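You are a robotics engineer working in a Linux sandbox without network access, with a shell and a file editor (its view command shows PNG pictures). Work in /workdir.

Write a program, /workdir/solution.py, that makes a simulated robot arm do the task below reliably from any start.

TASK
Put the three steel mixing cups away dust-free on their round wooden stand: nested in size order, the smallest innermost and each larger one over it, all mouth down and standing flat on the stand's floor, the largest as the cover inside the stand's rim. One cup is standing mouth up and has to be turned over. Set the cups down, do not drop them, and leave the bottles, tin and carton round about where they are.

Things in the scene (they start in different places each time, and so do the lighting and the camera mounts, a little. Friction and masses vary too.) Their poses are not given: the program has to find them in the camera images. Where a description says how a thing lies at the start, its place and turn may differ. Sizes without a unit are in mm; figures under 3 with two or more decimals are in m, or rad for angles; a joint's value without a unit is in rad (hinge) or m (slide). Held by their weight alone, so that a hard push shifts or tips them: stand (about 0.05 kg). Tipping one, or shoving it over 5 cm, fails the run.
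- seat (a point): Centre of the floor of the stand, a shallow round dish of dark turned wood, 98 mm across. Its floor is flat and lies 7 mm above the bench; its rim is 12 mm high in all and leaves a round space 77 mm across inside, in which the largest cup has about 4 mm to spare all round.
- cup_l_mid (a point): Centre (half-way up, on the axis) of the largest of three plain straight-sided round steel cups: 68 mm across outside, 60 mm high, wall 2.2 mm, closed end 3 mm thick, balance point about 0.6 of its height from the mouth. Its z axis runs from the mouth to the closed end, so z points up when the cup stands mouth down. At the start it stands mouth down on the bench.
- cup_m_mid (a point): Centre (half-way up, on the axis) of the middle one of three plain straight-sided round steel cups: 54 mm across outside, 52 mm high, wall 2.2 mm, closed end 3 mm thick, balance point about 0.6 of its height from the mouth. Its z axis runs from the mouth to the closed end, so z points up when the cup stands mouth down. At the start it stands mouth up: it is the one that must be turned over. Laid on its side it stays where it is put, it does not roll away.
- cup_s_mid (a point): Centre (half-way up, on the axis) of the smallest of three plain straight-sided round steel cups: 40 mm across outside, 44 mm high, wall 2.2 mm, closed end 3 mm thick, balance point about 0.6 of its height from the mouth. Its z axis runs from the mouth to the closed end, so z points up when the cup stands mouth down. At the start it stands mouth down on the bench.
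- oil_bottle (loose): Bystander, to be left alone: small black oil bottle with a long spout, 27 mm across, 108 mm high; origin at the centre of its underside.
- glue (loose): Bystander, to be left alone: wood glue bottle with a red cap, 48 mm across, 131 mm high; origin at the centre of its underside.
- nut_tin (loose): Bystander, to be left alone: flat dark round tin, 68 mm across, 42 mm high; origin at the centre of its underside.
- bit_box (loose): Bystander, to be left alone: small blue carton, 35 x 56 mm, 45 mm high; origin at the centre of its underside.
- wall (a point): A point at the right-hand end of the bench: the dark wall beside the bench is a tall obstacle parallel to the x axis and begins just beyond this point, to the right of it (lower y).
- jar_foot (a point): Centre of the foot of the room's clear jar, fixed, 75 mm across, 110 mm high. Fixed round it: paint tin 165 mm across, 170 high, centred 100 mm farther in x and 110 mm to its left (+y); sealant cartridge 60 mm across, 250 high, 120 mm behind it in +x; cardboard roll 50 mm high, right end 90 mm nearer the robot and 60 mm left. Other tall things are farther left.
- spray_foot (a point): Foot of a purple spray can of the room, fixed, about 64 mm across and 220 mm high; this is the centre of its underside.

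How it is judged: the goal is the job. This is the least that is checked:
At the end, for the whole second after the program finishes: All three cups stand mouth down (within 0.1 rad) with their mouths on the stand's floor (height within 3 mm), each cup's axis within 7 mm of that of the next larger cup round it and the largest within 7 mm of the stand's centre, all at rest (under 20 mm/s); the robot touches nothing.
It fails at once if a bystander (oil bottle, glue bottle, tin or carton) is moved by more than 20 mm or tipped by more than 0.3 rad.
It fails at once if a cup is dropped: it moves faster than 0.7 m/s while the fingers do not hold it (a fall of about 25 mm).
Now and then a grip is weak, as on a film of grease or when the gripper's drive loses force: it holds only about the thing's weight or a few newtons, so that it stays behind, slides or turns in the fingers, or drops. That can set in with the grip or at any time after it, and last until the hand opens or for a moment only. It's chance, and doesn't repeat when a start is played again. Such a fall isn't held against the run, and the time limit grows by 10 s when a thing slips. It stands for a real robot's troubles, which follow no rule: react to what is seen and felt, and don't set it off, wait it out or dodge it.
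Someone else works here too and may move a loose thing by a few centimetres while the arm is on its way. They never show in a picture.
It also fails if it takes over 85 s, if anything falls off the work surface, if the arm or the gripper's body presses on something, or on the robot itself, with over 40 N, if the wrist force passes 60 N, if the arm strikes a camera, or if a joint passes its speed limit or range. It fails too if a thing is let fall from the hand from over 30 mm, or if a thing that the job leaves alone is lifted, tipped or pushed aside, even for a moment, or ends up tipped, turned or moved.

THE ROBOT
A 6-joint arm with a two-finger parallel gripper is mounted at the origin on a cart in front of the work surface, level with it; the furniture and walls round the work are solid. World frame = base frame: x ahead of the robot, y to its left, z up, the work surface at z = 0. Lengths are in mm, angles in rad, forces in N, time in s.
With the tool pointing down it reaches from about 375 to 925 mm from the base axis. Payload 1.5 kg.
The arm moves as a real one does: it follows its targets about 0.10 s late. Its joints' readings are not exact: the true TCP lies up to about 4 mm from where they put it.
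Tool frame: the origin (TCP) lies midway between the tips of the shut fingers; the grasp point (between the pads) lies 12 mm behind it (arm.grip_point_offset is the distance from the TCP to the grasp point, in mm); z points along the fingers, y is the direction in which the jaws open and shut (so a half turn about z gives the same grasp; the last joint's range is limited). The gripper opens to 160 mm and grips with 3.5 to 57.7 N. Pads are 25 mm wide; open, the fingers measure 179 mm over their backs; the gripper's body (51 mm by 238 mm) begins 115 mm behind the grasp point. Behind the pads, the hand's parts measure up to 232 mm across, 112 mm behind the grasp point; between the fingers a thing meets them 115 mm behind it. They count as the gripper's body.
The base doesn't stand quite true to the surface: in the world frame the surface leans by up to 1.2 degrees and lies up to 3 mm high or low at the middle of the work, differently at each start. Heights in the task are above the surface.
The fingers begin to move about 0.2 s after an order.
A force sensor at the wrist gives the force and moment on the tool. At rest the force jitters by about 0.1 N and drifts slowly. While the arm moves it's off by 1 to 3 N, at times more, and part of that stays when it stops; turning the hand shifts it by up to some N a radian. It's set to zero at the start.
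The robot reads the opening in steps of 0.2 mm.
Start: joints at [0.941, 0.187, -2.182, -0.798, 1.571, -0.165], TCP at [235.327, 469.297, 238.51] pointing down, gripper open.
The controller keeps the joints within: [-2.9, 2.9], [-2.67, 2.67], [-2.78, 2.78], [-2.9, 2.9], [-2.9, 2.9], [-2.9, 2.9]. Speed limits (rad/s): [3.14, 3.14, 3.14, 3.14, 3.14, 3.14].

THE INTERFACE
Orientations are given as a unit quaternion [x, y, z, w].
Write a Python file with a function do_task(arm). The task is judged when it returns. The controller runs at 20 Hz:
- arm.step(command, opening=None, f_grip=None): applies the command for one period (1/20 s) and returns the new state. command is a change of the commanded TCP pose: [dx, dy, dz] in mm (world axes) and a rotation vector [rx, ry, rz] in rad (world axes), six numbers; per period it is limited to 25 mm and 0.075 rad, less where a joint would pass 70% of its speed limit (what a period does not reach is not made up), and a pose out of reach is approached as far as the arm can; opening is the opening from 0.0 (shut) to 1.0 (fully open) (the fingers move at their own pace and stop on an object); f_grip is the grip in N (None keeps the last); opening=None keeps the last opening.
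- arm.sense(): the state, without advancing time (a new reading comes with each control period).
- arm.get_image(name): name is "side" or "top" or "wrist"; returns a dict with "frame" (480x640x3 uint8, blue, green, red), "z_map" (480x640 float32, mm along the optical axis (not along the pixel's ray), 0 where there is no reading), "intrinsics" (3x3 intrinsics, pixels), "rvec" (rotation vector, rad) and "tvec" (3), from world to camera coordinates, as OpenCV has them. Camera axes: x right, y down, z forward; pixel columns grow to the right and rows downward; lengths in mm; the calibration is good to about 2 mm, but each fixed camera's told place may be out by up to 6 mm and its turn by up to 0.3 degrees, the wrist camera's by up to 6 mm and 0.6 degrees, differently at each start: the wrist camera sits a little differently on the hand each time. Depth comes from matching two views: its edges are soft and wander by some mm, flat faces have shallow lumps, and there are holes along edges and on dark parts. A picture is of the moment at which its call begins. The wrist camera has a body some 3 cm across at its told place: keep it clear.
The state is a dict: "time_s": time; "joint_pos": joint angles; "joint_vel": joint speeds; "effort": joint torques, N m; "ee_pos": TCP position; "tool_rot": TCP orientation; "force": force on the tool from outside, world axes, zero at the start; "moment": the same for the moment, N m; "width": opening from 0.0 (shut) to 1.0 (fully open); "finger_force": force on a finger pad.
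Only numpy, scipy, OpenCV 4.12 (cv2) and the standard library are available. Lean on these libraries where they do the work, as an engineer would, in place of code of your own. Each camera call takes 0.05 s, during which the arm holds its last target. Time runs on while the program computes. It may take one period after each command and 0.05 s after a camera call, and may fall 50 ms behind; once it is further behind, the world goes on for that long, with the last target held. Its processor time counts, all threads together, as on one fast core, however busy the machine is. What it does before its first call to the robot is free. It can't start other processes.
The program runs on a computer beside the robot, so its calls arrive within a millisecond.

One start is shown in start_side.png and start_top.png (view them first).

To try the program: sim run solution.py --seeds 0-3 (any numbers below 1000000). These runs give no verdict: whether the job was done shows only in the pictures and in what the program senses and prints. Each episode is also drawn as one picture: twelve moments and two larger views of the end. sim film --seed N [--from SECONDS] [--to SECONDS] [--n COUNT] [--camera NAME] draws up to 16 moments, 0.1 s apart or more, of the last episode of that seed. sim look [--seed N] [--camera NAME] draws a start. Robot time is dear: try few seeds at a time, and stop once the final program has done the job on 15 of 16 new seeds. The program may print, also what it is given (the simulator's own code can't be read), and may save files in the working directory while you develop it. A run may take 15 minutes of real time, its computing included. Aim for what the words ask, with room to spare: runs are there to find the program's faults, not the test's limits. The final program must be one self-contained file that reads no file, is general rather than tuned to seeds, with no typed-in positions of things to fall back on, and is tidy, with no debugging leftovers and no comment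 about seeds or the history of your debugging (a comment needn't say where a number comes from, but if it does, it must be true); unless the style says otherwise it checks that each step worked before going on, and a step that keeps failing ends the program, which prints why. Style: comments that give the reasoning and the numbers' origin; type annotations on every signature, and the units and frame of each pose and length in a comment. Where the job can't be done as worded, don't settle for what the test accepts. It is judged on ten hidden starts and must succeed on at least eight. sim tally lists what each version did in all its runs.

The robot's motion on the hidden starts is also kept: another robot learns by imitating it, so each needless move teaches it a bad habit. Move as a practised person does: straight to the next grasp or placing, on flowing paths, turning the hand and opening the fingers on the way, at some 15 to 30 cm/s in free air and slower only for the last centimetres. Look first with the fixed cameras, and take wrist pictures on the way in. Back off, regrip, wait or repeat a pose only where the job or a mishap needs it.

View /workdir/start_side.png

View /workdir/start_top.png

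```bash
cd /workdir; ls -la; sim --help; sim run --help; sim look --help; sim film --help; nproc; python3 -V
```

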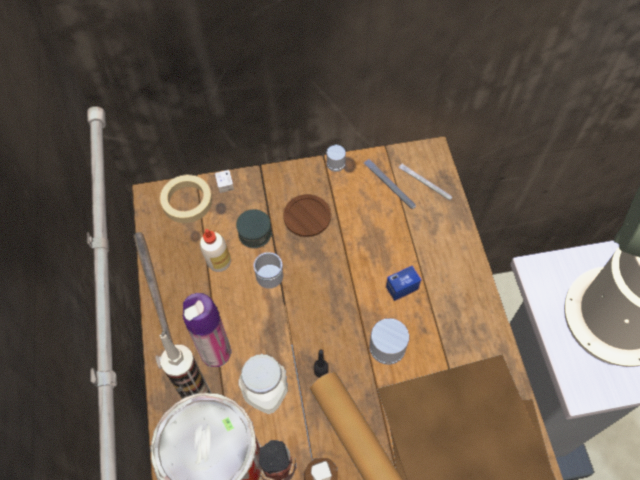

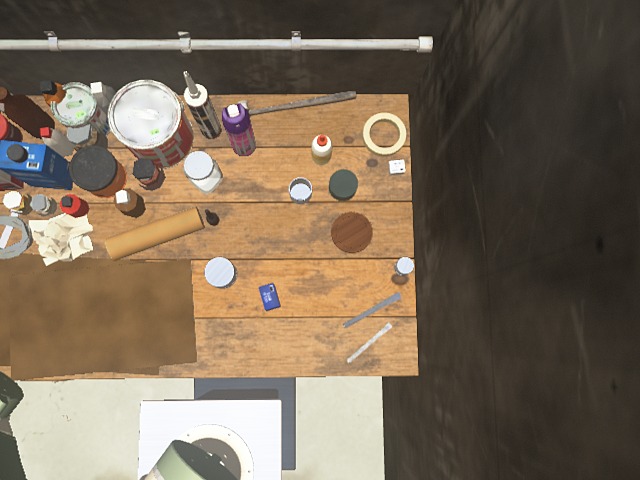

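```text
total 896
drwxr-xr-x  3 agent agent   4096 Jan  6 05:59 .
drwxr-xr-x 23 root  root    4096 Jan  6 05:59 ..
drwxr-xr-x  2 agent agent   4096 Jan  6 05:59 pics
-rw-r--r--  1 agent agent 466720 Jan  1  1970 start_side.png
-rw-r--r--  1 agent agent 436522 Jan  1  1970 start_top.png
usage: sim [-h] {run,look,film,tally} ...

positional arguments:
  {run,look,film,tally}

options:
  -h, --help            show this help message and exit
usage: sim run [-h] [--seeds SEEDS] [--film] program

positional arguments:
  program

options:
  -h, --help     show this help message and exit
  --seeds SEEDS
  --film
usage: sim look [-h] [--seed SEED] [--camera CAMERA]

options:
  -h, --help       show this help message and exit
  --seed SEED
  --camera CAMERA
usage: sim film [-h] [--seed SEED] [--from START] [--to STOP] [--n N]
                [--camera CAMERA]

options:
  -h, --help       show this help message and exit
  --seed SEED
  --from START
  --to STOP
  --n N
  --camera CAMERA
4
Python 3.13.15
```

```bash
cd /workdir; mkdir -p data; cat > grab.py <<'E'
import numpy as np, pickle, time, os
def do_task(arm):
    d={n:arm.get_image(n) for n in ("top","side","wrist")}
    d['s']=arm.sense()
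    d['top2']=arm.get_image('top')
    print(d['s'], [a for a in dir(arm) if not a.startswith('_')], arm.grip_point_offset)
    for n in ("top","side","wrist"): print(n,{k:v for k,v in d[n].items() if k not in('frame','z_map')})
    i=0
    while os.path.exists(f'/workdir/data/g{i}.pkl'): i+=1
    pickle.dump(d,open(f'/workdir/data/g{i}.pkl','wb'))
E
time sim run grab.py --seeds 0-0; ls data pics; for s in 1 2 3 4; do sim look --seed $s --camera top; done; sim tally
```

```text
seed 0: ran (1.5 s)
  peaks (forces smoothed over 0.04 s; joint_speed as a share of its limit): {'wrist_N': 0.13, 'joint_speed': 0.0}
  printed:
    {'time_s': 0.15, 'joint_pos': array([ 0.94081698,  0.18703573, -2.18962159, -0.79193756,  1.57091123,
           -0.16519921]), 'joint_vel': array([-0.00053114, -0.00165641,  0.0009627 ,  0.00141776, -0.0019096 ,
            0.0008517 ]), 'effort': array([-3.09019410e-02, -3.45775903e+01,  1.94759690e+01, -4.98578328e+00,
           -1.05391030e-02, -3.07394077e-02]), 'ee_pos': array([231.88190412, 464.6381807 , 233.76551554]), 'tool_rot': array([ 0.85092796,  0.52523626, -0.00646641,  0.00257944]), 'force': array([ 0.03562686,  0.09133142, -0.09843853]), 'moment': array([ 0.0016074 , -0.0063356 ,  0.00247112]), 'finger_force': 0.0, 'width': 1.000093773443361} ['Unreachable', 'get_image', 'grip_point_offset', 'sense', 'step'] 11.5
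    top {'intrinsics': array([[588.01094749,   0.        , 312.31480562],
           [  0.        , 588.01094749, 240.88068972],
           [  0.        ,   0.        ,   1.        ]]), 'rvec': array([ 2.1330223 , -2.1290324 ,  0.16690095]), 'tvec': array([-214.90913431,  535.98882804, 1282.19929666])}
    side {'intrinsics': array([[684.2663155 ,   0.        , 313.29240843],
           [  0.        , 684.2663155 , 240.4276474 ],
           [  0.        ,   0.        ,   1.        ]]), 'rvec': array([ 0.25275934,  2.9958439 , -0.7629725 ]), 'tvec': array([ 546.69215185,  160.62338165, 1294.04579645])}
    wrist {'intrinsics': array([[435.50199366,   0.        , 318.28889232],
           [  0.        , 435.50199366, 245.14601317],
           [  0.        ,   0.        ,   1.        ]]), 'rvec': array([-2.83291056,  0.67075671,  0.08436874]), 'tvec': array([-10.77556903, 473.73069362, 558.99760684])}
1 run
data:
g0.pkl

pics:
picture: /workdir/pics/look_1.png
picture: /workdir/pics/look_2.png
picture: /workdir/pics/look_3.png
picture: /workdir/pics/look_4.png
version 1, grab.py: 1 runs, on seeds 0; peak wrist force 0 N, highest fall 0 mm, largest shift of a thing to be left alone 4 mm
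The program as it stands hasn't run.

real	0m23.489s
user	0m0.060s
sys	0m0.030s
```

```bash
cd /workdir; python3 -c "
import cv2,numpy as np,pickle
ims=[cv2.imread(f'pics/look_{i}.png') for i in (1,2,3,4)]
print(ims[0].shape)
cv2.imwrite('v.png',np.vstack([np.hstack(ims[:2]),np.hstack(ims[2:])]))
d=pickle.load(open('data/g0.pkl','rb'))
r=[]
for n in ('top','side','wrist'):
    z=d[n]['z_map']; lo,hi=np.percentile(z[z>0],[2,80])
    c=cv2.applyColorMap(np.clip((z-lo)/(hi-lo)*255,0,255).astype('uint8'),cv2.COLORMAP_TURBO); c[z==0]=0
    r.append(np.vstack([d[n]['frame'],c]))
    R=cv2.Rodrigues(d[n]['rvec'])[0]; print(n,-R.T@d[n]['tvec'],R)
cv2.imwrite('v2.png',np.hstack(r))
"; python3 -c "import matplotlib"
```

View /workdir/v.png

View /workdir/v2.png

```text
(480, 640, 3)
top [ 318.22795665 -226.05424825 1350.9757365 ] [[ 0.00260606 -0.99995739 -0.00885641]
 [-0.98636202 -0.00111292 -0.16458655]
 [ 0.16456968  0.00916455 -0.98632288]]
side [ 616.89145018  379.99676689 1214.19689457] [[-0.98593253  0.16713575 -0.00163882]
 [ 0.14755926  0.86576196 -0.47820759]
 [-0.07850676 -0.47172224 -0.8782453 ]]
wrist [276.31654282 523.05435912 432.52573679] [[ 0.89364821 -0.44875599 -0.00330717]
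 [-0.43559664 -0.86916803  0.23409934]
 [-0.10792797 -0.20776187 -0.97220706]]
Traceback (most recent call last):
  File "<string>", line 1, in <module>
    import matplotlib
ModuleNotFoundError: No module named 'matplotlib'
```

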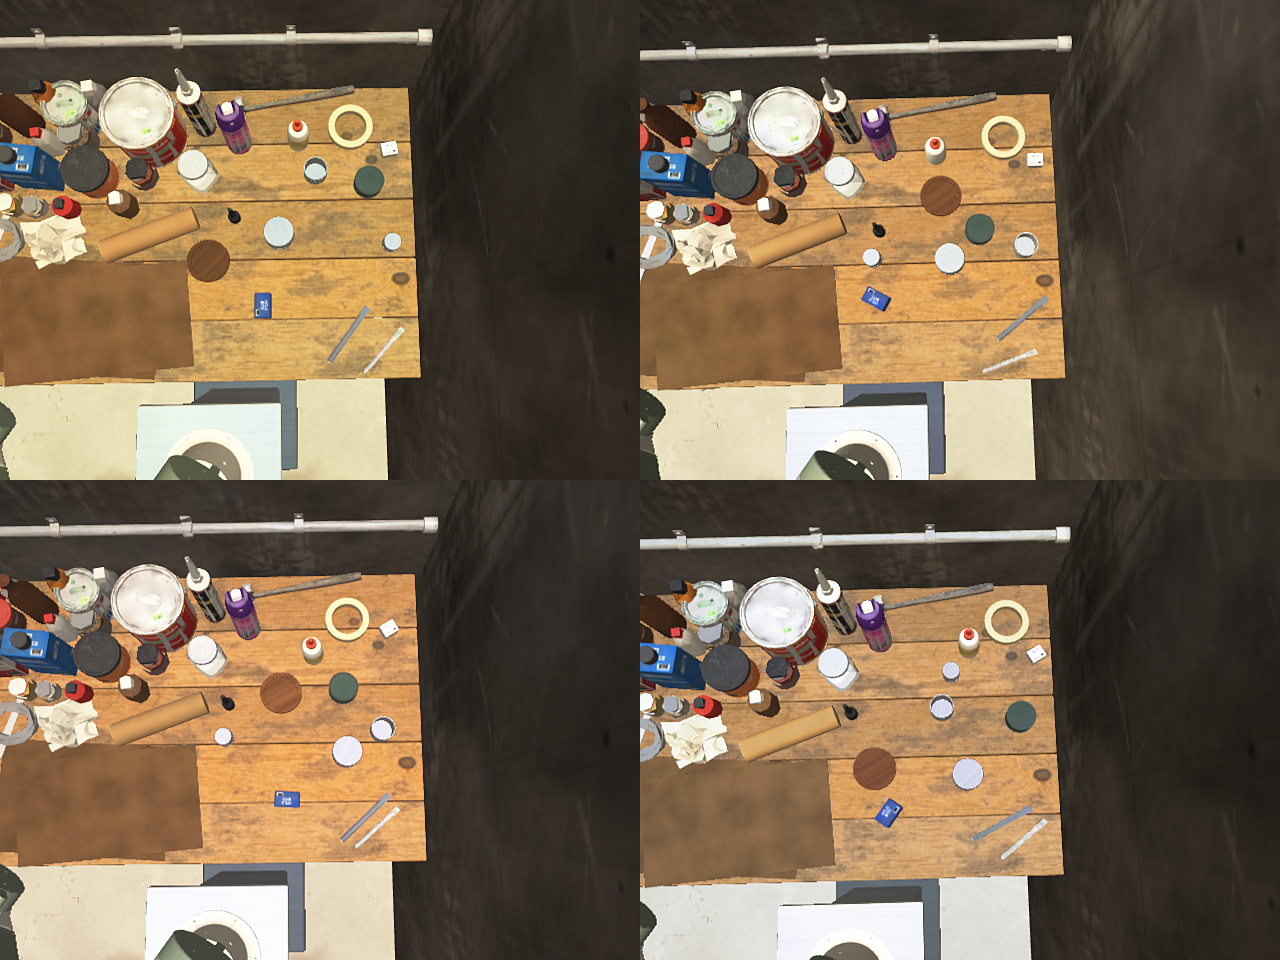

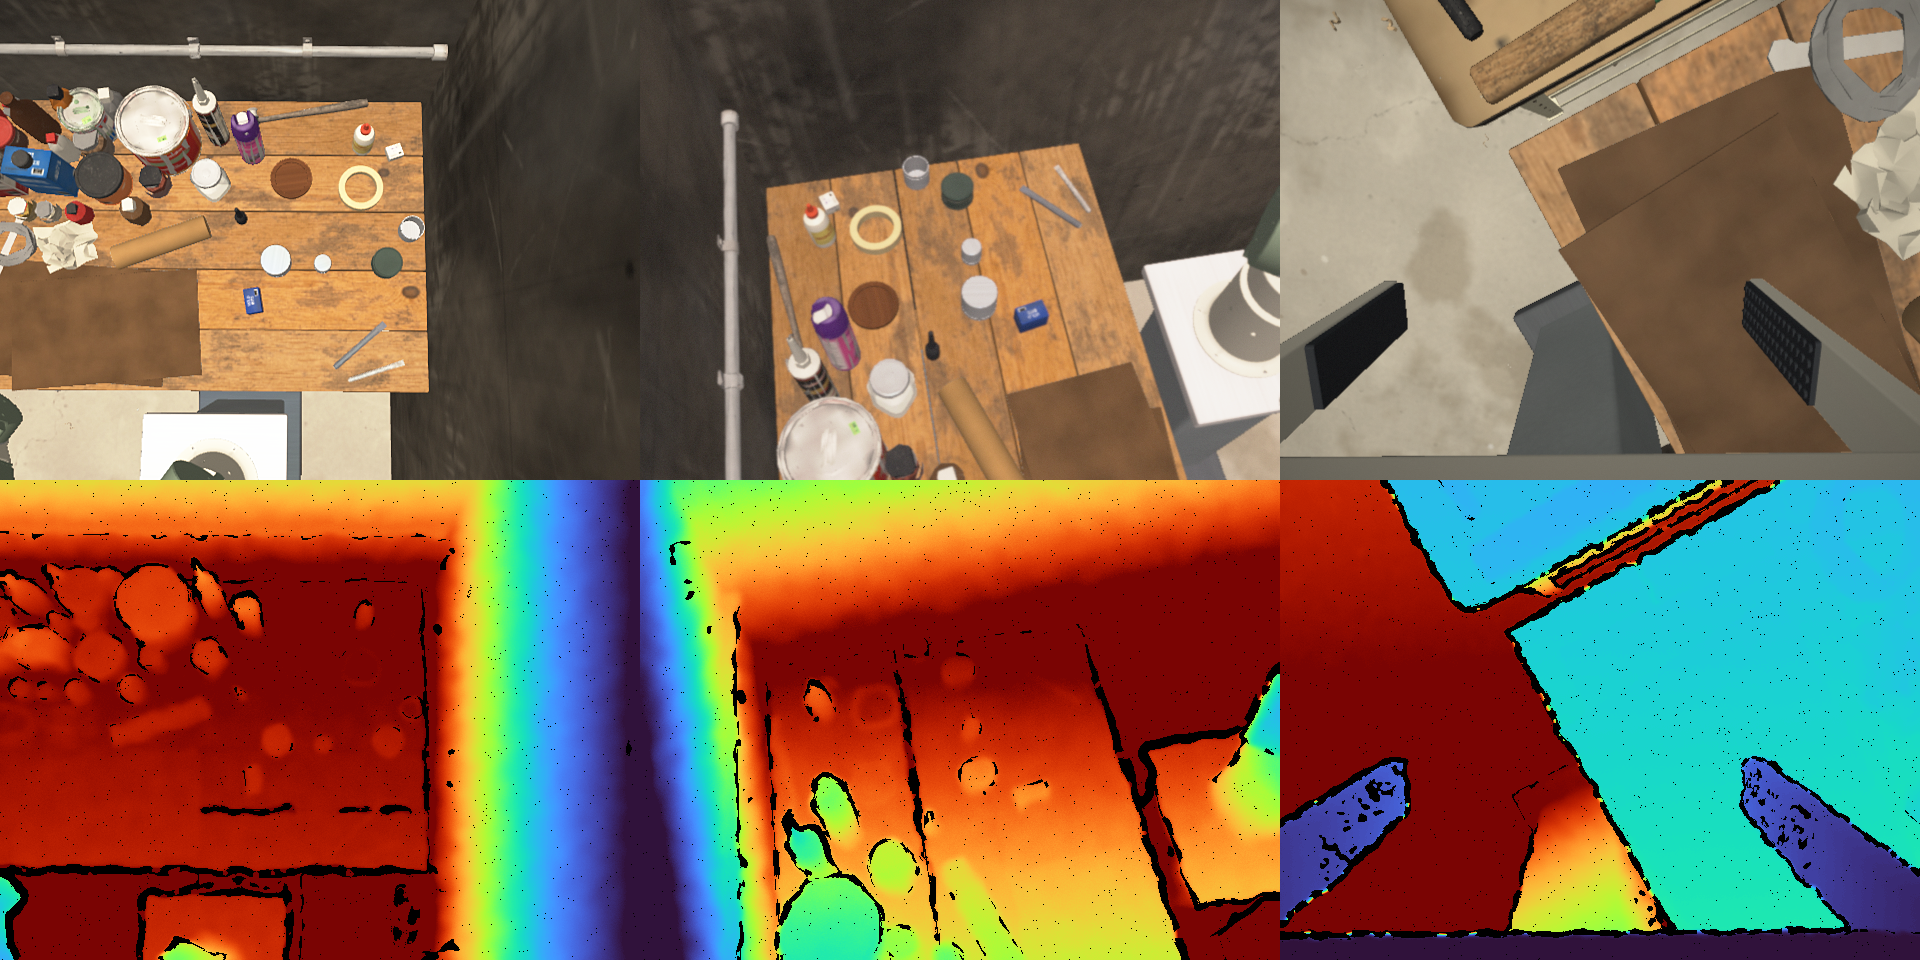

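```bash
cd /workdir; cat > hm.py <<'E'
import numpy as np,cv2,pickle,sys
def cloud(im):
    z=im['z_map'];K=im['intrinsics'];R=cv2.Rodrigues(im['rvec'])[0]
    v,u=np.mgrid[:480,:640]
    P=np.dstack([(u-K[0,2])/K[0,0]*z,(v-K[1,2])/K[1,1]*z,z])
    return (P-im['tvec'])@R
if __name__=='__main__':
  d=pickle.load(open('data/g0.pkl','rb'))
  out=[]
  for n in('top','side'):
    P=cloud(d[n]);ok=d[n]['z_map']>0
    c=cv2.applyColorMap(np.clip((P[...,2]+15)/90*255,0,255).astype('uint8'),cv2.COLORMAP_TURBO);c[~ok]=0
    sl=np.s_[80:400,140:480] if n=='top' else np.s_[130:450,120:460]
    out.append(cv2.resize(np.hstack([d[n]['frame'][sl],c[sl]]),None,fx=2.2,fy=2.2))
    for uv in ([(411,228),(322,262),(275,260),(290,178),(440,228),(460,228),(425,390),(420,103),(240,215),(245,120),(210,175),(300,50)] if n=='top' else []): print(uv,P[uv[1],uv[0]].round())
  cv2.imwrite('v.png',np.vstack(out))
  print(np.std((d['top']['z_map']-d['top2']['z_map'])[280:300,280:380].clip(-20,20)))
E
python3 hm.py
```

View /workdir/v.png

```text
(411, 228) [ 574. -443.    5.]
(322, 262) [ 489. -236.   41.]
(275, 260) [ 489. -132.   70.]
(290, 178) [ 691. -161.   15.]
(440, 228) [ 566. -502.   43.]
(460, 228) [ 529. -500.  237.]
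(425, 390) [ 203. -473.  -43.]
(420, 103) [ 890. -477.  -19.]
(240, 215) [593. -51.  57.]
(245, 120) [761. -77. 204.]
(210, 175) [669.   8. 118.]
(300, 50) [ 896. -190.  240.]
4.5919595
```

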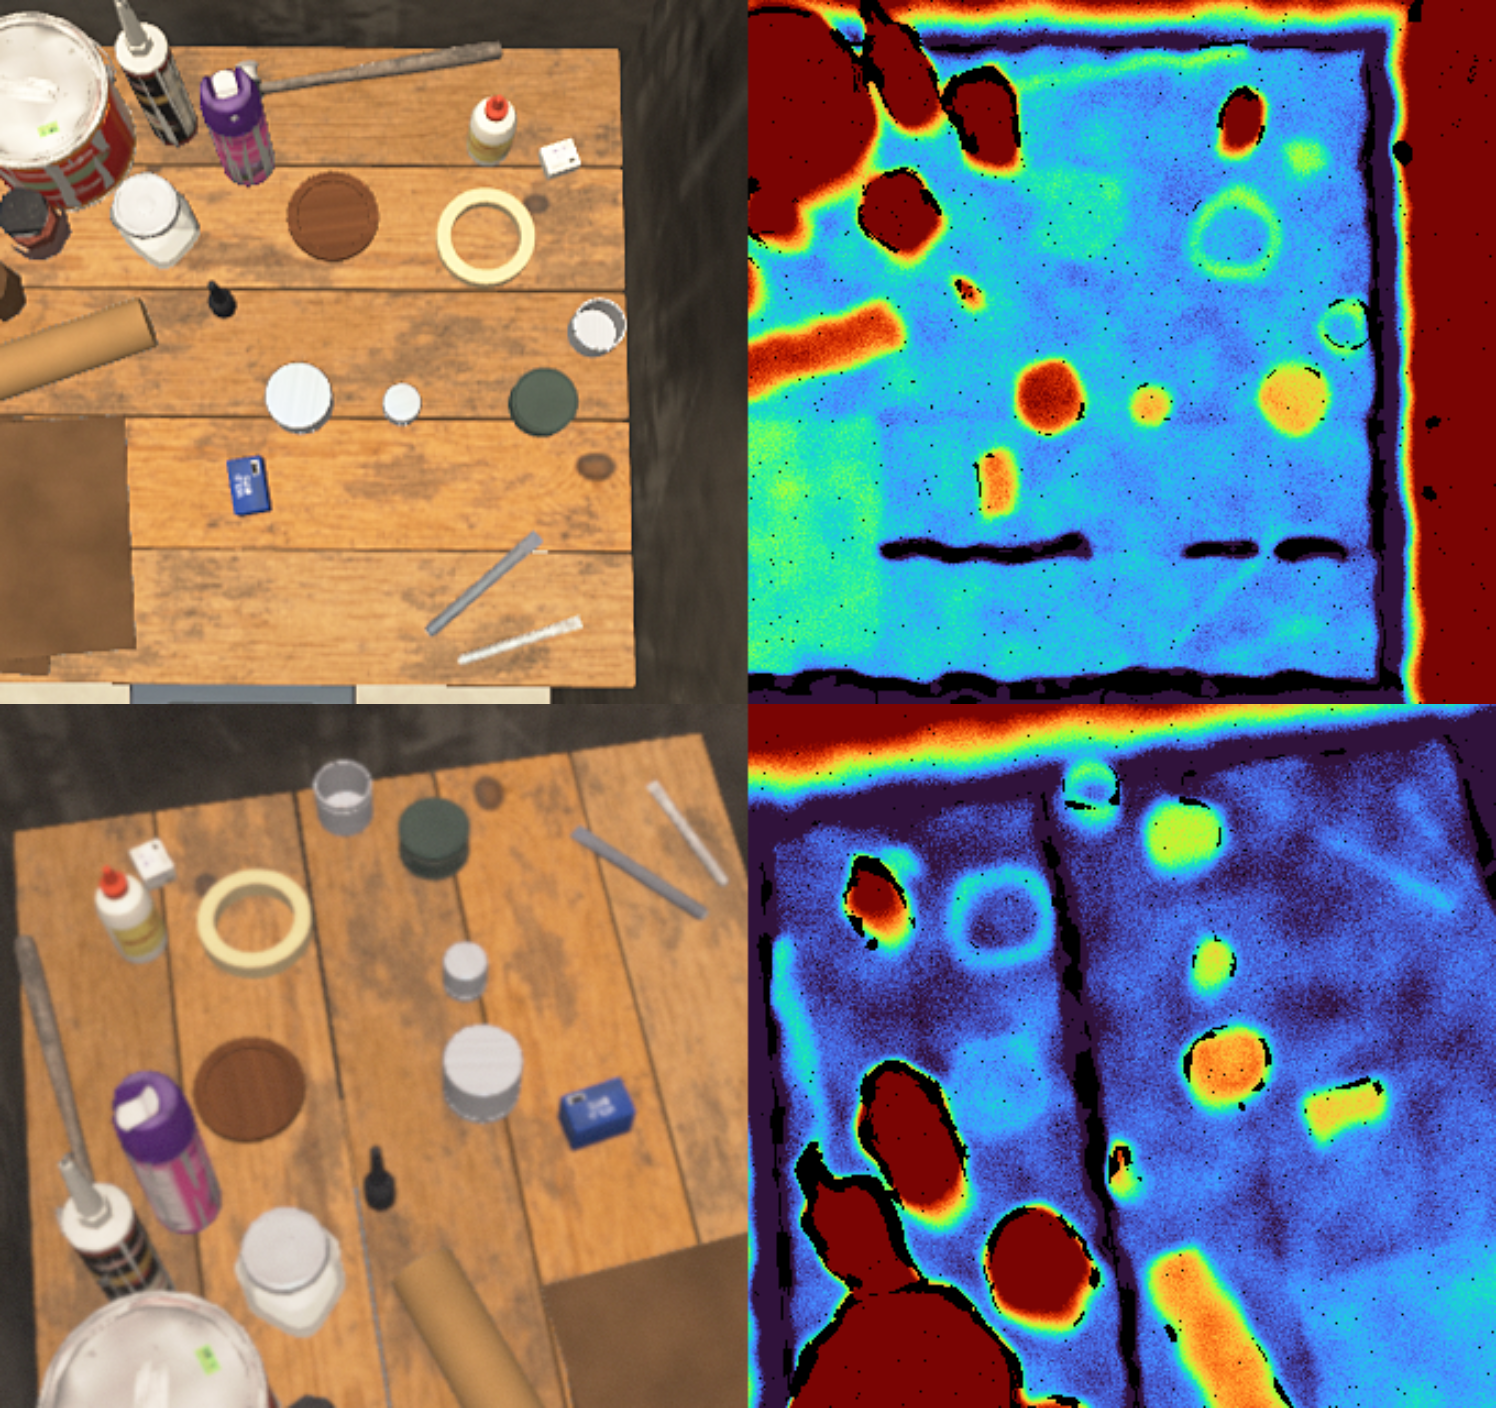

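```bash
cd /workdir; cat > explore.py <<'E'
import numpy as np, pickle
from scipy.spatial.transform import Rotation as Ro
def do_task(arm):
    log=[];pics=[]
    s=arm.sense(); s0=s
    for i in range(6): log.append((np.zeros(3),np.eye(3),arm.step(np.zeros(6))))
    s=arm.sense()
    st=dict(p=s['ee_pos'].copy(),R=Ro.from_quat(s['tool_rot']))
    def down(yaw,tilt=0,roll=0): # yaw of tool x
        return Ro.from_euler('z',yaw,degrees=True)*Ro.from_euler('y',tilt,degrees=True)*Ro.from_euler('x',180,degrees=True)*Ro.from_euler('z',roll,degrees=True)
    def go(p,R,T,op=None,hold=8,mid=False):
        p0,R0=st['p'],st['R'];rv=(R*R0.inv()).as_rotvec();n=int(T*20)
        for i in range(1,n+1):
            u=i/n;u=u*u*(3-2*u)
            q=p0+(np.array(p)-p0)*u;Q=Ro.from_rotvec(rv*u)*R0
            s=arm.step(np.r_[q-st['p'],(Q*st['R'].inv()).as_rotvec()],opening=op)
            st['p'],st['R']=q,Q;log.append((q,Q.as_matrix(),s))
        for i in range(hold): log.append((st['p'],st['R'].as_matrix(),arm.step(np.zeros(6),opening=op)))
    def snap(names=('wrist',)):
        d={'s':arm.sense()}
        for n in names: d[n]=arm.get_image(n)
        pics.append(d)
    A=('wrist','top','side')
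    go([480,-130,250],down(0),3,op=0.6);snap(A)
    go([480,-131,110],down(0),1.2);snap()
    go([480,-131,45],down(0),1.0);snap(A)
    go([480,-131,200],down(0),1.2,op=0);snap()
    go([500,-200,220],down(-90),2,op=0.5);snap()
    go([574,-380,150],down(-90,-45),2);snap(A)
    go([574,-425,70],down(-90,-45),1);snap(A)
    go([520,-250,200],down(-90,-45),1.5)
    go([600,-200,150],down(0,-45),2);snap(A)
    go([660,-161,120],down(0,-20),1.5);snap()
    go([500,-200,200],down(30,30),2,op=1);snap(A)
    go([500,-200,250],down(90,0),2);snap(A)
    pickle.dump((log,pics),open('/workdir/data/ex0.pkl','wb'))
E
sim run explore.py --seeds 0; ls pics
```

```text
seed 0: ran (28.05 s)
  peaks (forces smoothed over 0.04 s; joint_speed as a share of its limit): {'wrist_N': 1.13, 'joint_speed': 0.42}
seed 0 drawn, picture: /workdir/pics/film_2_0.png
1 run
film_2_0.png
look_1.png
look_2.png
look_3.png
look_4.png
```

View /workdir/pics/film_2_0.png

```bash
cd /workdir; cat > a1.py <<'E'
import numpy as np,cv2,pickle
from scipy.spatial.transform import Rotation as Ro
from scipy.optimize import least_squares
np.set_printoptions(precision=3,suppress=True,linewidth=160)
log,pics=pickle.load(open('data/ex0.pkl','rb'))
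w=[p['wrist']['frame'] for p in pics]+[np.zeros((480,640,3),'uint8')]
cv2.imwrite('v.png',np.vstack([np.hstack(w[i:i+3]) for i in (0,3,6,9)]))
for p in pics:
    s=p['s'];R=Ro.from_quat(s['tool_rot']).as_matrix();Rc=cv2.Rodrigues(p['wrist']['rvec'])[0];c=-Rc.T@p['wrist']['tvec']
    print(R.T@(c-s['ee_pos']),Ro.from_matrix(R.T@Rc.T).as_rotvec(),s['joint_pos'],s['force'],s['width'])
for i in range(0,len(log),6):
    q,Q,s=log[i];print(i,round(s['time_s'],2),q,s['ee_pos']-q,(Ro.from_quat(s['tool_rot'])*Ro.from_matrix(Q).inv()).as_rotvec(),s['force'],round(s['width'],3))
E
python3 a1.py
```

View /workdir/v.png

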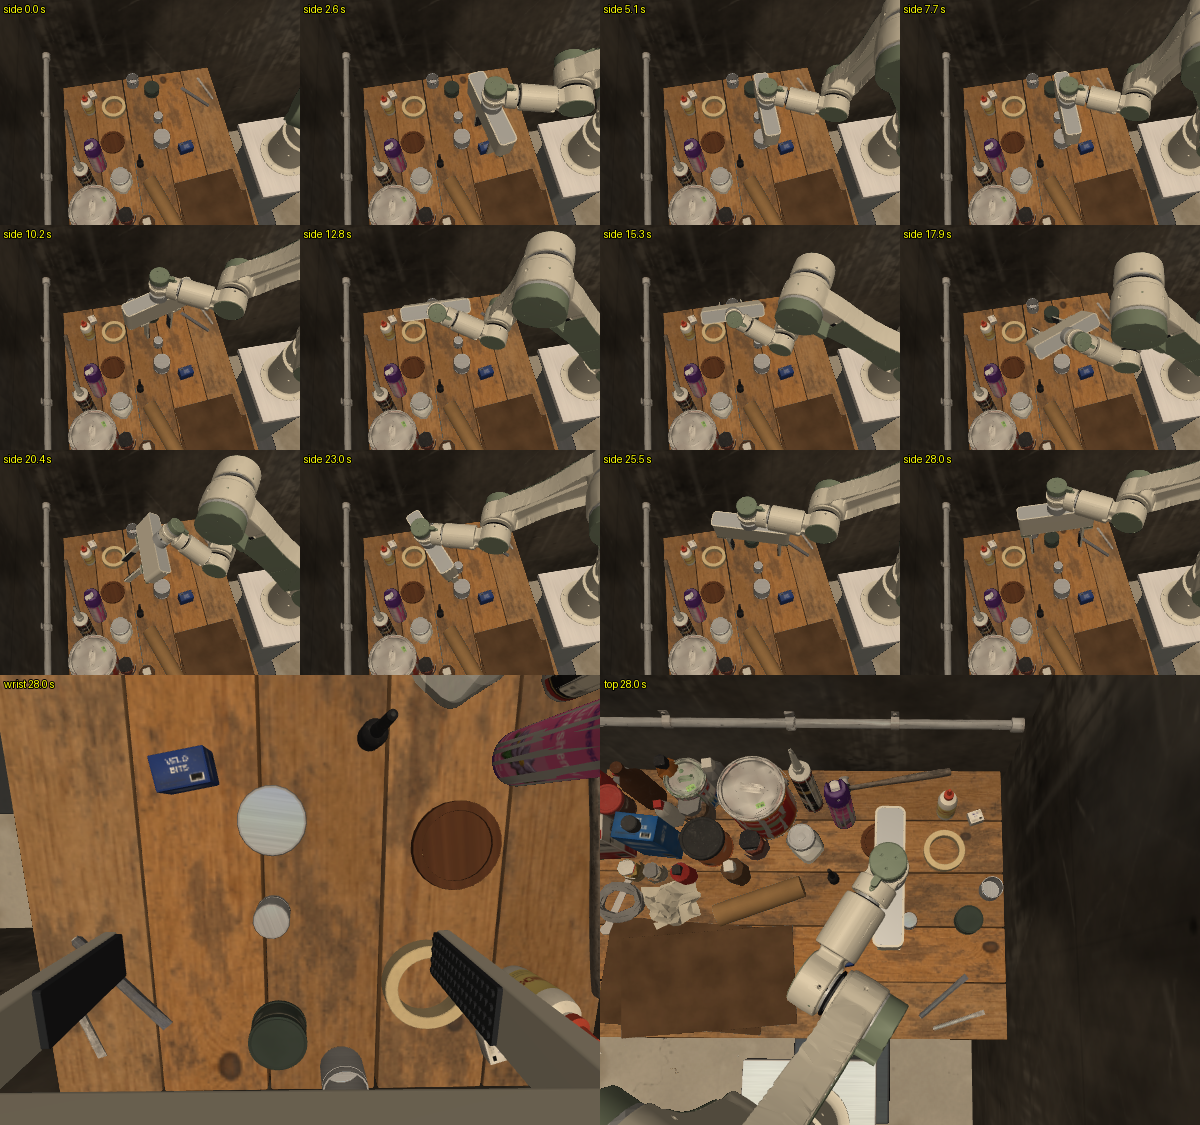

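```text
[  69.41    13.069 -199.819] [-0.174 -0.175  1.564] [-0.429  0.096 -2.239 -0.777  1.574 -0.429] [ 0.32  -0.408 -0.088] 0.6006189047261815
[  69.409   13.068 -199.817] [-0.174 -0.175  1.564] [-0.431  0.491 -2.397 -1.331  1.574 -0.431] [ 0.484 -0.488  0.056] 0.6006189047261815
[  69.41    13.068 -199.816] [-0.174 -0.175  1.564] [-0.431  0.719 -2.408 -1.57   1.574 -0.431] [ 0.197 -0.415  0.151] 0.6006189047261815
[  69.409   13.068 -199.818] [-0.174 -0.175  1.564] [-0.431  0.216 -2.315 -0.972  1.574 -0.431] [ 0.567 -1.065 -0.329] 0.0028132033008252066
[  69.41    13.068 -199.817] [-0.174 -0.175  1.564] [-0.524  0.247 -2.163 -0.844  1.558  1.047] [-0.024 -1.634 -0.05 ] 0.49934358589647415
[  69.41    13.069 -199.817] [-0.174 -0.175  1.564] [-0.442  0.932 -1.992 -1.766  0.865  0.976] [-0.294 -1.184  0.432] 0.49934358589647415
[  69.411   13.069 -199.817] [-0.174 -0.175  1.564] [-0.508  1.164 -1.85  -1.905  0.893  0.898] [ 0.04  -0.985  0.687] 0.49934358589647415
[  69.409   13.068 -199.817] [-0.174 -0.175  1.564] [-0.639  1.082 -2.326 -2.529  2.01  -0.478] [ 0.252 -0.623  0.28 ] 0.49934358589647415
[  69.409   13.068 -199.816] [-0.174 -0.175  1.564] [-0.416  0.787 -2.09  -1.64   1.713 -0.392] [ 0.706 -0.22   0.32 ] 0.49934358589647415
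[  69.409   13.069 -199.817] [-0.174 -0.175  1.564] [-0.34   0.419 -1.825 -0.328  1.189 -0.797] [ 0.272  0.02  -0.685] 1.000093773443361
[  69.411   13.068 -199.817] [-0.174 -0.175  1.564] [-0.537  0.185 -2.112 -0.722  1.583 -2.108] [-0.754  0.017  0.089] 1.000093773443361
0 0.05 [0. 0. 0.] [231.849 464.609 233.708] [ 2.669  1.647 -0.02 ] [ 0.093 -0.065 -0.041] 1.0
6 0.35 [232.086 464.151 233.832] [-0.22   0.488 -0.019] [-0.     0.     0.001] [ 0.003  0.19  -0.059] 1.0
12 0.65 [241.225 442.248 234.428] [-1.896 12.975  3.128] [ 0.008 -0.005  0.018] [-0.67   1.82   0.054] 0.862
18 0.95 [261.778 392.992 235.768] [-3.744 20.793  4.167] [ 0.009 -0.009  0.03 ] [-0.912 -0.661 -1.133] 0.603
24 1.25 [290.766 323.518 237.659] [-6.044 26.186  4.4  ] [ 0.009 -0.01   0.04 ] [-0.619  0.573 -0.105] 0.601
30 1.55 [325.213 240.962 239.905] [-7.082 29.793  5.051] [ 0.008 -0.014  0.047] [-0.279  1.425  0.416] 0.601
36 1.85 [362.142 152.46  242.314] [-7.586 30.827  5.259] [ 0.005 -0.016  0.048] [ 1.329 -0.507 -0.905] 0.601
42 2.15 [398.574  65.147 244.69 ] [-8.177 29.543  4.984] [ 0.002 -0.017  0.046] [-0.58   0.849 -0.764] 0.601
48 2.45 [431.532 -13.841 246.839] [-7.558 26.474  4.555] [-0.001 -0.014  0.039] [ 0.273  0.852 -0.663] 0.601
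54 2.75 [458.039 -77.369 248.568] [-5.148 21.065  4.709] [-0.003 -0.014  0.029] [ 1.624  0.914 -1.835] 0.601
60 3.05 [ 475.118 -118.3    249.682] [-1.293 13.801  4.665] [-0.003 -0.014  0.017] [ 0.489 -1.837  1.161] 0.601
66 3.35 [ 480. -130.  250.] [3.    5.317 4.496] [-0.002 -0.013  0.001] [ 0.531 -1.428  0.047] 0.601
72 3.65 [ 480. -130.  250.] [3.246 5.044 4.576] [-0.002 -0.013  0.   ] [ 0.249 -0.437 -0.25 ] 0.601
78 4.1 [ 480.    -130.112  234.303] [ 5.111  4.152 15.194] [-0.004 -0.018  0.   ] [ 1.092 -0.98   1.123] 0.601
84 4.4 [ 480.    -130.438  188.73 ] [ 4.24   4.487 20.209] [-0.003 -0.015 -0.001] [-0.523  0.087  0.316] 0.601
90 4.7 [ 480.    -130.794  138.782] [ 4.14   4.448 18.072] [-0.002 -0.013 -0.001] [ 0.167 -1.905  0.143] 0.601
96 5.0 [ 480.    -130.995  110.709] [3.754 4.464 7.774] [-0.001 -0.01  -0.001] [ 1.26  -1.106 -0.568] 0.601
102 5.3 [ 480. -131.  110.] [4.122 4.303 4.873] [-0.003 -0.014 -0.   ] [ 0.675 -0.687 -0.135] 0.601
108 5.65 [ 480.    -131.     106.051] [4.367 4.274 9.045] [-0.004 -0.017 -0.   ] [ 0.233 -0.411  0.945] 0.601
114 5.95 [ 480.    -131.      82.359] [ 3.623  4.563 12.827] [-0.002 -0.014 -0.   ] [ 1.771 -0.581  0.829] 0.601
120 6.25 [ 480.    -131.      55.156] [ 3.339  4.666 10.939] [-0.002 -0.012 -0.   ] [-0.292 -1.014  0.104] 0.601
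126 6.55 [ 480. -131.   45.] [2.774 4.884 4.255] [-0.001 -0.011 -0.   ] [ 0.055 -0.893 -0.617] 0.601
132 6.85 [ 480. -131.   45.] [3.524 4.534 4.79 ] [-0.003 -0.014 -0.   ] [ 0.709 -0.491  0.245] 0.601
138 7.3 [ 480.    -131.      62.379] [ 2.882  4.783 -5.648] [-0.001 -0.011 -0.   ] [ 0.427 -0.564 -1.398] 0.572
144 7.6 [ 480.    -131.     112.835] [  2.131   5.144 -12.288] [-0.002 -0.012 -0.   ] [ 0.473 -0.101 -1.291] 0.211
150 7.9 [ 480.    -131.     168.134] [ 2.217  5.17  -9.944] [-0.003 -0.015 -0.   ] [0.622 0.869 1.145] 0.003
156 8.2 [ 480.    -131.     199.215] [2.349 5.13  0.906] [-0.004 -0.017 -0.   ] [-0.297 -0.039  0.774] 0.003
162 8.5 [ 480. -131.  200.] [2.285 5.068 4.172] [-0.002 -0.012 -0.   ] [ 0.61  -0.507 -0.147] 0.003
168 8.85 [ 480.321 -132.106  200.321] [2.989 5.743 4.158] [-0.002 -0.013  0.018] [ 0.078 -0.232 -0.498] 0.003
174 9.15 [ 482.582 -139.907  202.582] [2.592 8.205 3.667] [-0.004 -0.013  0.066] [ 1.153 -0.502  0.262] 0.266
180 9.45 [ 486.328 -152.832  206.328] [2.193 9.488 3.221] [-0.008 -0.011  0.096] [ 0.693 -0.519  0.943] 0.498
186 9.75 [ 490.749 -168.085  210.749] [2.029 9.936 2.988] [-0.011 -0.007  0.106] [ 0.475 -1.593 -0.026] 0.499
192 10.05 [ 495.036 -182.873  215.036] [2.106 9.541 2.981] [-0.013 -0.003  0.098] [ 0.179  0.159 -0.606] 0.499
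198 10.35 [ 498.377 -194.4    218.377] [2.438 8.287 3.233] [-0.013  0.001  0.07 ] [ 0.159 -2.572 -0.8  ] 0.499
204 10.65 [ 499.963 -199.873  219.963] [3.035 6.164 3.779] [-0.013  0.003  0.023] [ 0.529 -2.126  0.521] 0.499
210 10.95 [ 500. -200.  220.] [3.262 5.039 4.176] [-0.013  0.003  0.   ] [ 0.012 -1.412 -0.027] 0.499
216 11.3 [ 501.186 -202.886  218.878] [2.112 6.763 5.555] [-0.004  0.003 -0.   ] [-0.844 -1.577  0.125] 0.499
222 11.6 [ 509.553 -223.237  210.963] [ 0.68  11.247  8.246] [ 0.019  0.001 -0.001] [-0.661 -1.285  0.122] 0.499
228 11.9 [ 523.414 -256.953  197.852] [-0.382 14.766  9.29 ] [ 0.034  0.001 -0.001] [ 0.715 -2.205  0.326] 0.499
234 12.2 [ 539.773 -296.744  182.377] [-1.281 16.514  8.489] [ 0.041  0.002 -0.002] [ 0.28  -2.646  1.761] 0.499
240 12.5 [ 555.632 -335.321  167.375] [-0.592 15.65   7.093] [ 0.038  0.002 -0.002] [-0.569  0.271 -0.079] 0.499
246 12.8 [ 567.994 -365.392  155.681] [ 0.786 12.546  4.57 ] [ 0.025  0.003 -0.001] [-0.732 -0.951  0.359] 0.499
252 13.1 [ 573.864 -379.668  150.129] [2.548 7.109 1.946] [ 0.001  0.004 -0.002] [ 0.385 -0.742 -0.195] 0.499
258 13.4 [ 574. -380.  150.] [3.692 4.688 4.483] [-0.013  0.001 -0.002] [-0.104 -1.334  0.319] 0.499
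264 13.85 [ 574.    -382.734  145.14 ] [ 4.06   7.132 10.115] [-0.015 -0.    -0.001] [-0.653 -1.115  1.554] 0.499
270 14.15 [ 574.    -399.136  115.98 ] [ 3.645 10.674 14.509] [-0.014  0.002 -0.001] [-0.263  0.414  0.698] 0.499
276 14.45 [ 574.    -417.969   82.5  ] [ 2.833  9.652 11.774] [-0.013  0.004 -0.002] [-0.03  -1.014 -0.289] 0.499
282 14.75 [ 574. -425.   70.] [2.825 4.935 4.098] [-0.013  0.003 -0.002] [-0.156 -1.757  0.045] 0.499
288 15.05 [ 574. -425.   70.] [3.516 4.678 4.895] [-0.014  0.001 -0.002] [ 0.025 -1.371  0.876] 0.499
294 15.5 [ 570.    -412.037   79.63 ] [ 5.022 -3.661 -0.912] [-0.013  0.001 -0.004] [ 0.317 -2.546  0.705] 0.499
300 15.8 [ 557.544 -371.67   109.616] [ 7.883 -9.351 -4.758] [-0.014 -0.    -0.002] [ 0.621 -0.888  0.45 ] 0.499
306 16.1 [ 541.632 -320.104  147.923] [  8.792 -10.779  -5.372] [-0.014 -0.001 -0.001] [ 0.983 -1.578  0.35 ] 0.499
312 16.4 [ 527.448 -274.137  182.07 ] [ 7.931 -7.114 -2.114] [-0.014 -0.003 -0.   ] [-1.67  -2.271  1.533] 0.499
318 16.7 [ 520.176 -250.57   199.576] [5.493 1.454 5.008] [-0.015 -0.004  0.   ] [-0.817 -0.184  0.988] 0.499
324 17.0 [ 520. -250.  200.] [3.545 4.847 4.884] [-0.013  0.001 -0.001] [ 0.235 -1.443  0.576] 0.499
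330 17.3 [ 521.283 -249.198  199.198] [2.868 4.027 5.728] [-0.014  0.002 -0.02 ] [-0.394 -1.344  0.454] 0.499
336 17.6 [ 530.327 -243.545  193.545] [1.237 2.8   7.834] [-0.014 -0.002 -0.066] [ 0.102 -0.579 -0.718] 0.499
342 17.9 [ 545.312 -234.18   184.18 ] [-0.143  1.964  7.501] [-0.013 -0.005 -0.096] [0.519 0.234 0.16 ] 0.499
348 18.2 [ 562.997 -223.127  173.127] [-0.844  1.177  7.095] [-0.011 -0.008 -0.108] [-0.699 -2.683 -0.721] 0.499
354 18.5 [ 580.143 -212.411  162.411] [-1.424  0.45   6.178] [-0.009 -0.008 -0.102] [-0.532 -1.188 -0.033] 0.499
360 18.8 [ 593.507 -204.058  154.058] [-0.415  0.224  5.056] [-0.008 -0.01  -0.076] [0.165 0.762 0.971] 0.499
366 19.1 [ 599.852 -200.092  150.092] [2.038 1.285 3.899] [-0.007 -0.011 -0.03 ] [ 0.322 -1.049  0.619] 0.499
372 19.4 [ 600. -200.  150.] [3.722 3.914 4.392] [-0.004 -0.014 -0.003] [ 0.169 -0.907  0.202] 0.499
378 19.85 [ 601.68  -198.908  149.16 ] [1.725 3.192 4.673] [-0.001 -0.022 -0.003] [-0.411 -1.096  0.014] 0.499
384 20.15 [ 612.96  -191.576  143.52 ] [-1.728  1.507  5.74 ] [-0.    -0.041 -0.003] [ 0.312 -1.613  1.132] 0.499
390 20.45 [ 630.  -180.5  135. ] [-3.135  1.474  6.559] [ 0.    -0.05  -0.002] [-0.338  0.113  0.37 ] 0.499
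396 20.75 [ 647.04  -169.424  126.48 ] [-2.953  2.489  6.359] [ 0.001 -0.046 -0.001] [-0.647 -0.606 -0.749] 0.499
402 21.05 [ 658.32  -162.092  120.84 ] [-0.955  4.408  5.107] [ 0.001 -0.029  0.   ] [ 0.289 -0.458  0.293] 0.499
408 21.35 [ 660. -161.  120.] [2.128 5.226 4.03 ] [-0.001 -0.012 -0.001] [ 0.469 -0.515  0.37 ] 0.499
414 21.7 [ 659.705 -161.072  120.147] [3.503 4.6   4.718] [-0.002 -0.015 -0.002] [ 0.334 -0.458  0.252] 0.499
420 22.0 [ 647.015 -164.165  126.492] [7.866 6.036 0.221] [ 0.007 -0.039 -0.017] [0.283 0.259 0.86 ] 0.637
426 22.3 [ 620.285 -170.681  139.858] [11.438  7.038 -0.811] [ 0.013 -0.059 -0.028] [ 1.119  0.778 -0.224] 0.983
432 22.6 [ 585.995 -179.039  157.002] [13.096  7.691 -1.007] [ 0.017 -0.07  -0.033] [-1.395  0.011  1.135] 1.0
438 22.9 [ 550.625 -187.66   174.688] [12.784  7.972 -0.766] [ 0.019 -0.069 -0.032] [0.347 0.972 0.18 ] 1.0
444 23.2 [ 520.655 -194.965  189.673] [10.479  7.775  0.096] [ 0.018 -0.057 -0.025] [-1.145  0.371 -0.106] 1.0
450 23.5 [ 502.565 -199.375  198.718] [6.237 7.015 1.924] [ 0.014 -0.034 -0.013] [-0.07   1.271 -1.035] 1.0
456 23.8 [ 500. -200.  200.] [3.128 5.049 4.499] [ 0.006 -0.013  0.   ] [ 0.514 -0.024 -0.447] 1.0
462 24.25 [ 500.    -200.     200.092] [3.462 4.615 4.878] [ 0.004 -0.013 -0.001] [ 0.564 -0.084 -0.402] 1.0
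468 24.55 [ 500.    -200.     204.058] [3.846 5.516 2.569] [-0.009 -0.002 -0.03 ] [ 0.456 -0.178 -0.257] 1.0
474 24.85 [ 500.    -200.     212.411] [3.856 5.651 1.855] [-0.018  0.005 -0.054] [ 0.806  0.003 -1.164] 1.0
480 25.15 [ 500.    -200.     223.127] [3.691 5.647 1.663] [-0.021  0.009 -0.065] [-0.626 -0.859 -0.006] 1.0
486 25.45 [ 500.   -200.    234.18] [3.48  5.435 2.017] [-0.02   0.012 -0.064] [-0.517  0.213 -0.588] 1.0
492 25.75 [ 500.    -200.     243.545] [3.305 5.066 2.927] [-0.013  0.01  -0.051] [-1.162  0.534  1.264] 1.0
498 26.05 [ 500.    -200.     249.198] [3.722 4.408 4.822] [-0.002  0.003 -0.025] [-0.991 -0.5    0.1  ] 1.0
504 26.35 [ 500. -200.  250.] [3.308 4.847 5.11 ] [ 0.012 -0.002  0.   ] [-0.515 -0.102 -0.355] 1.0
```

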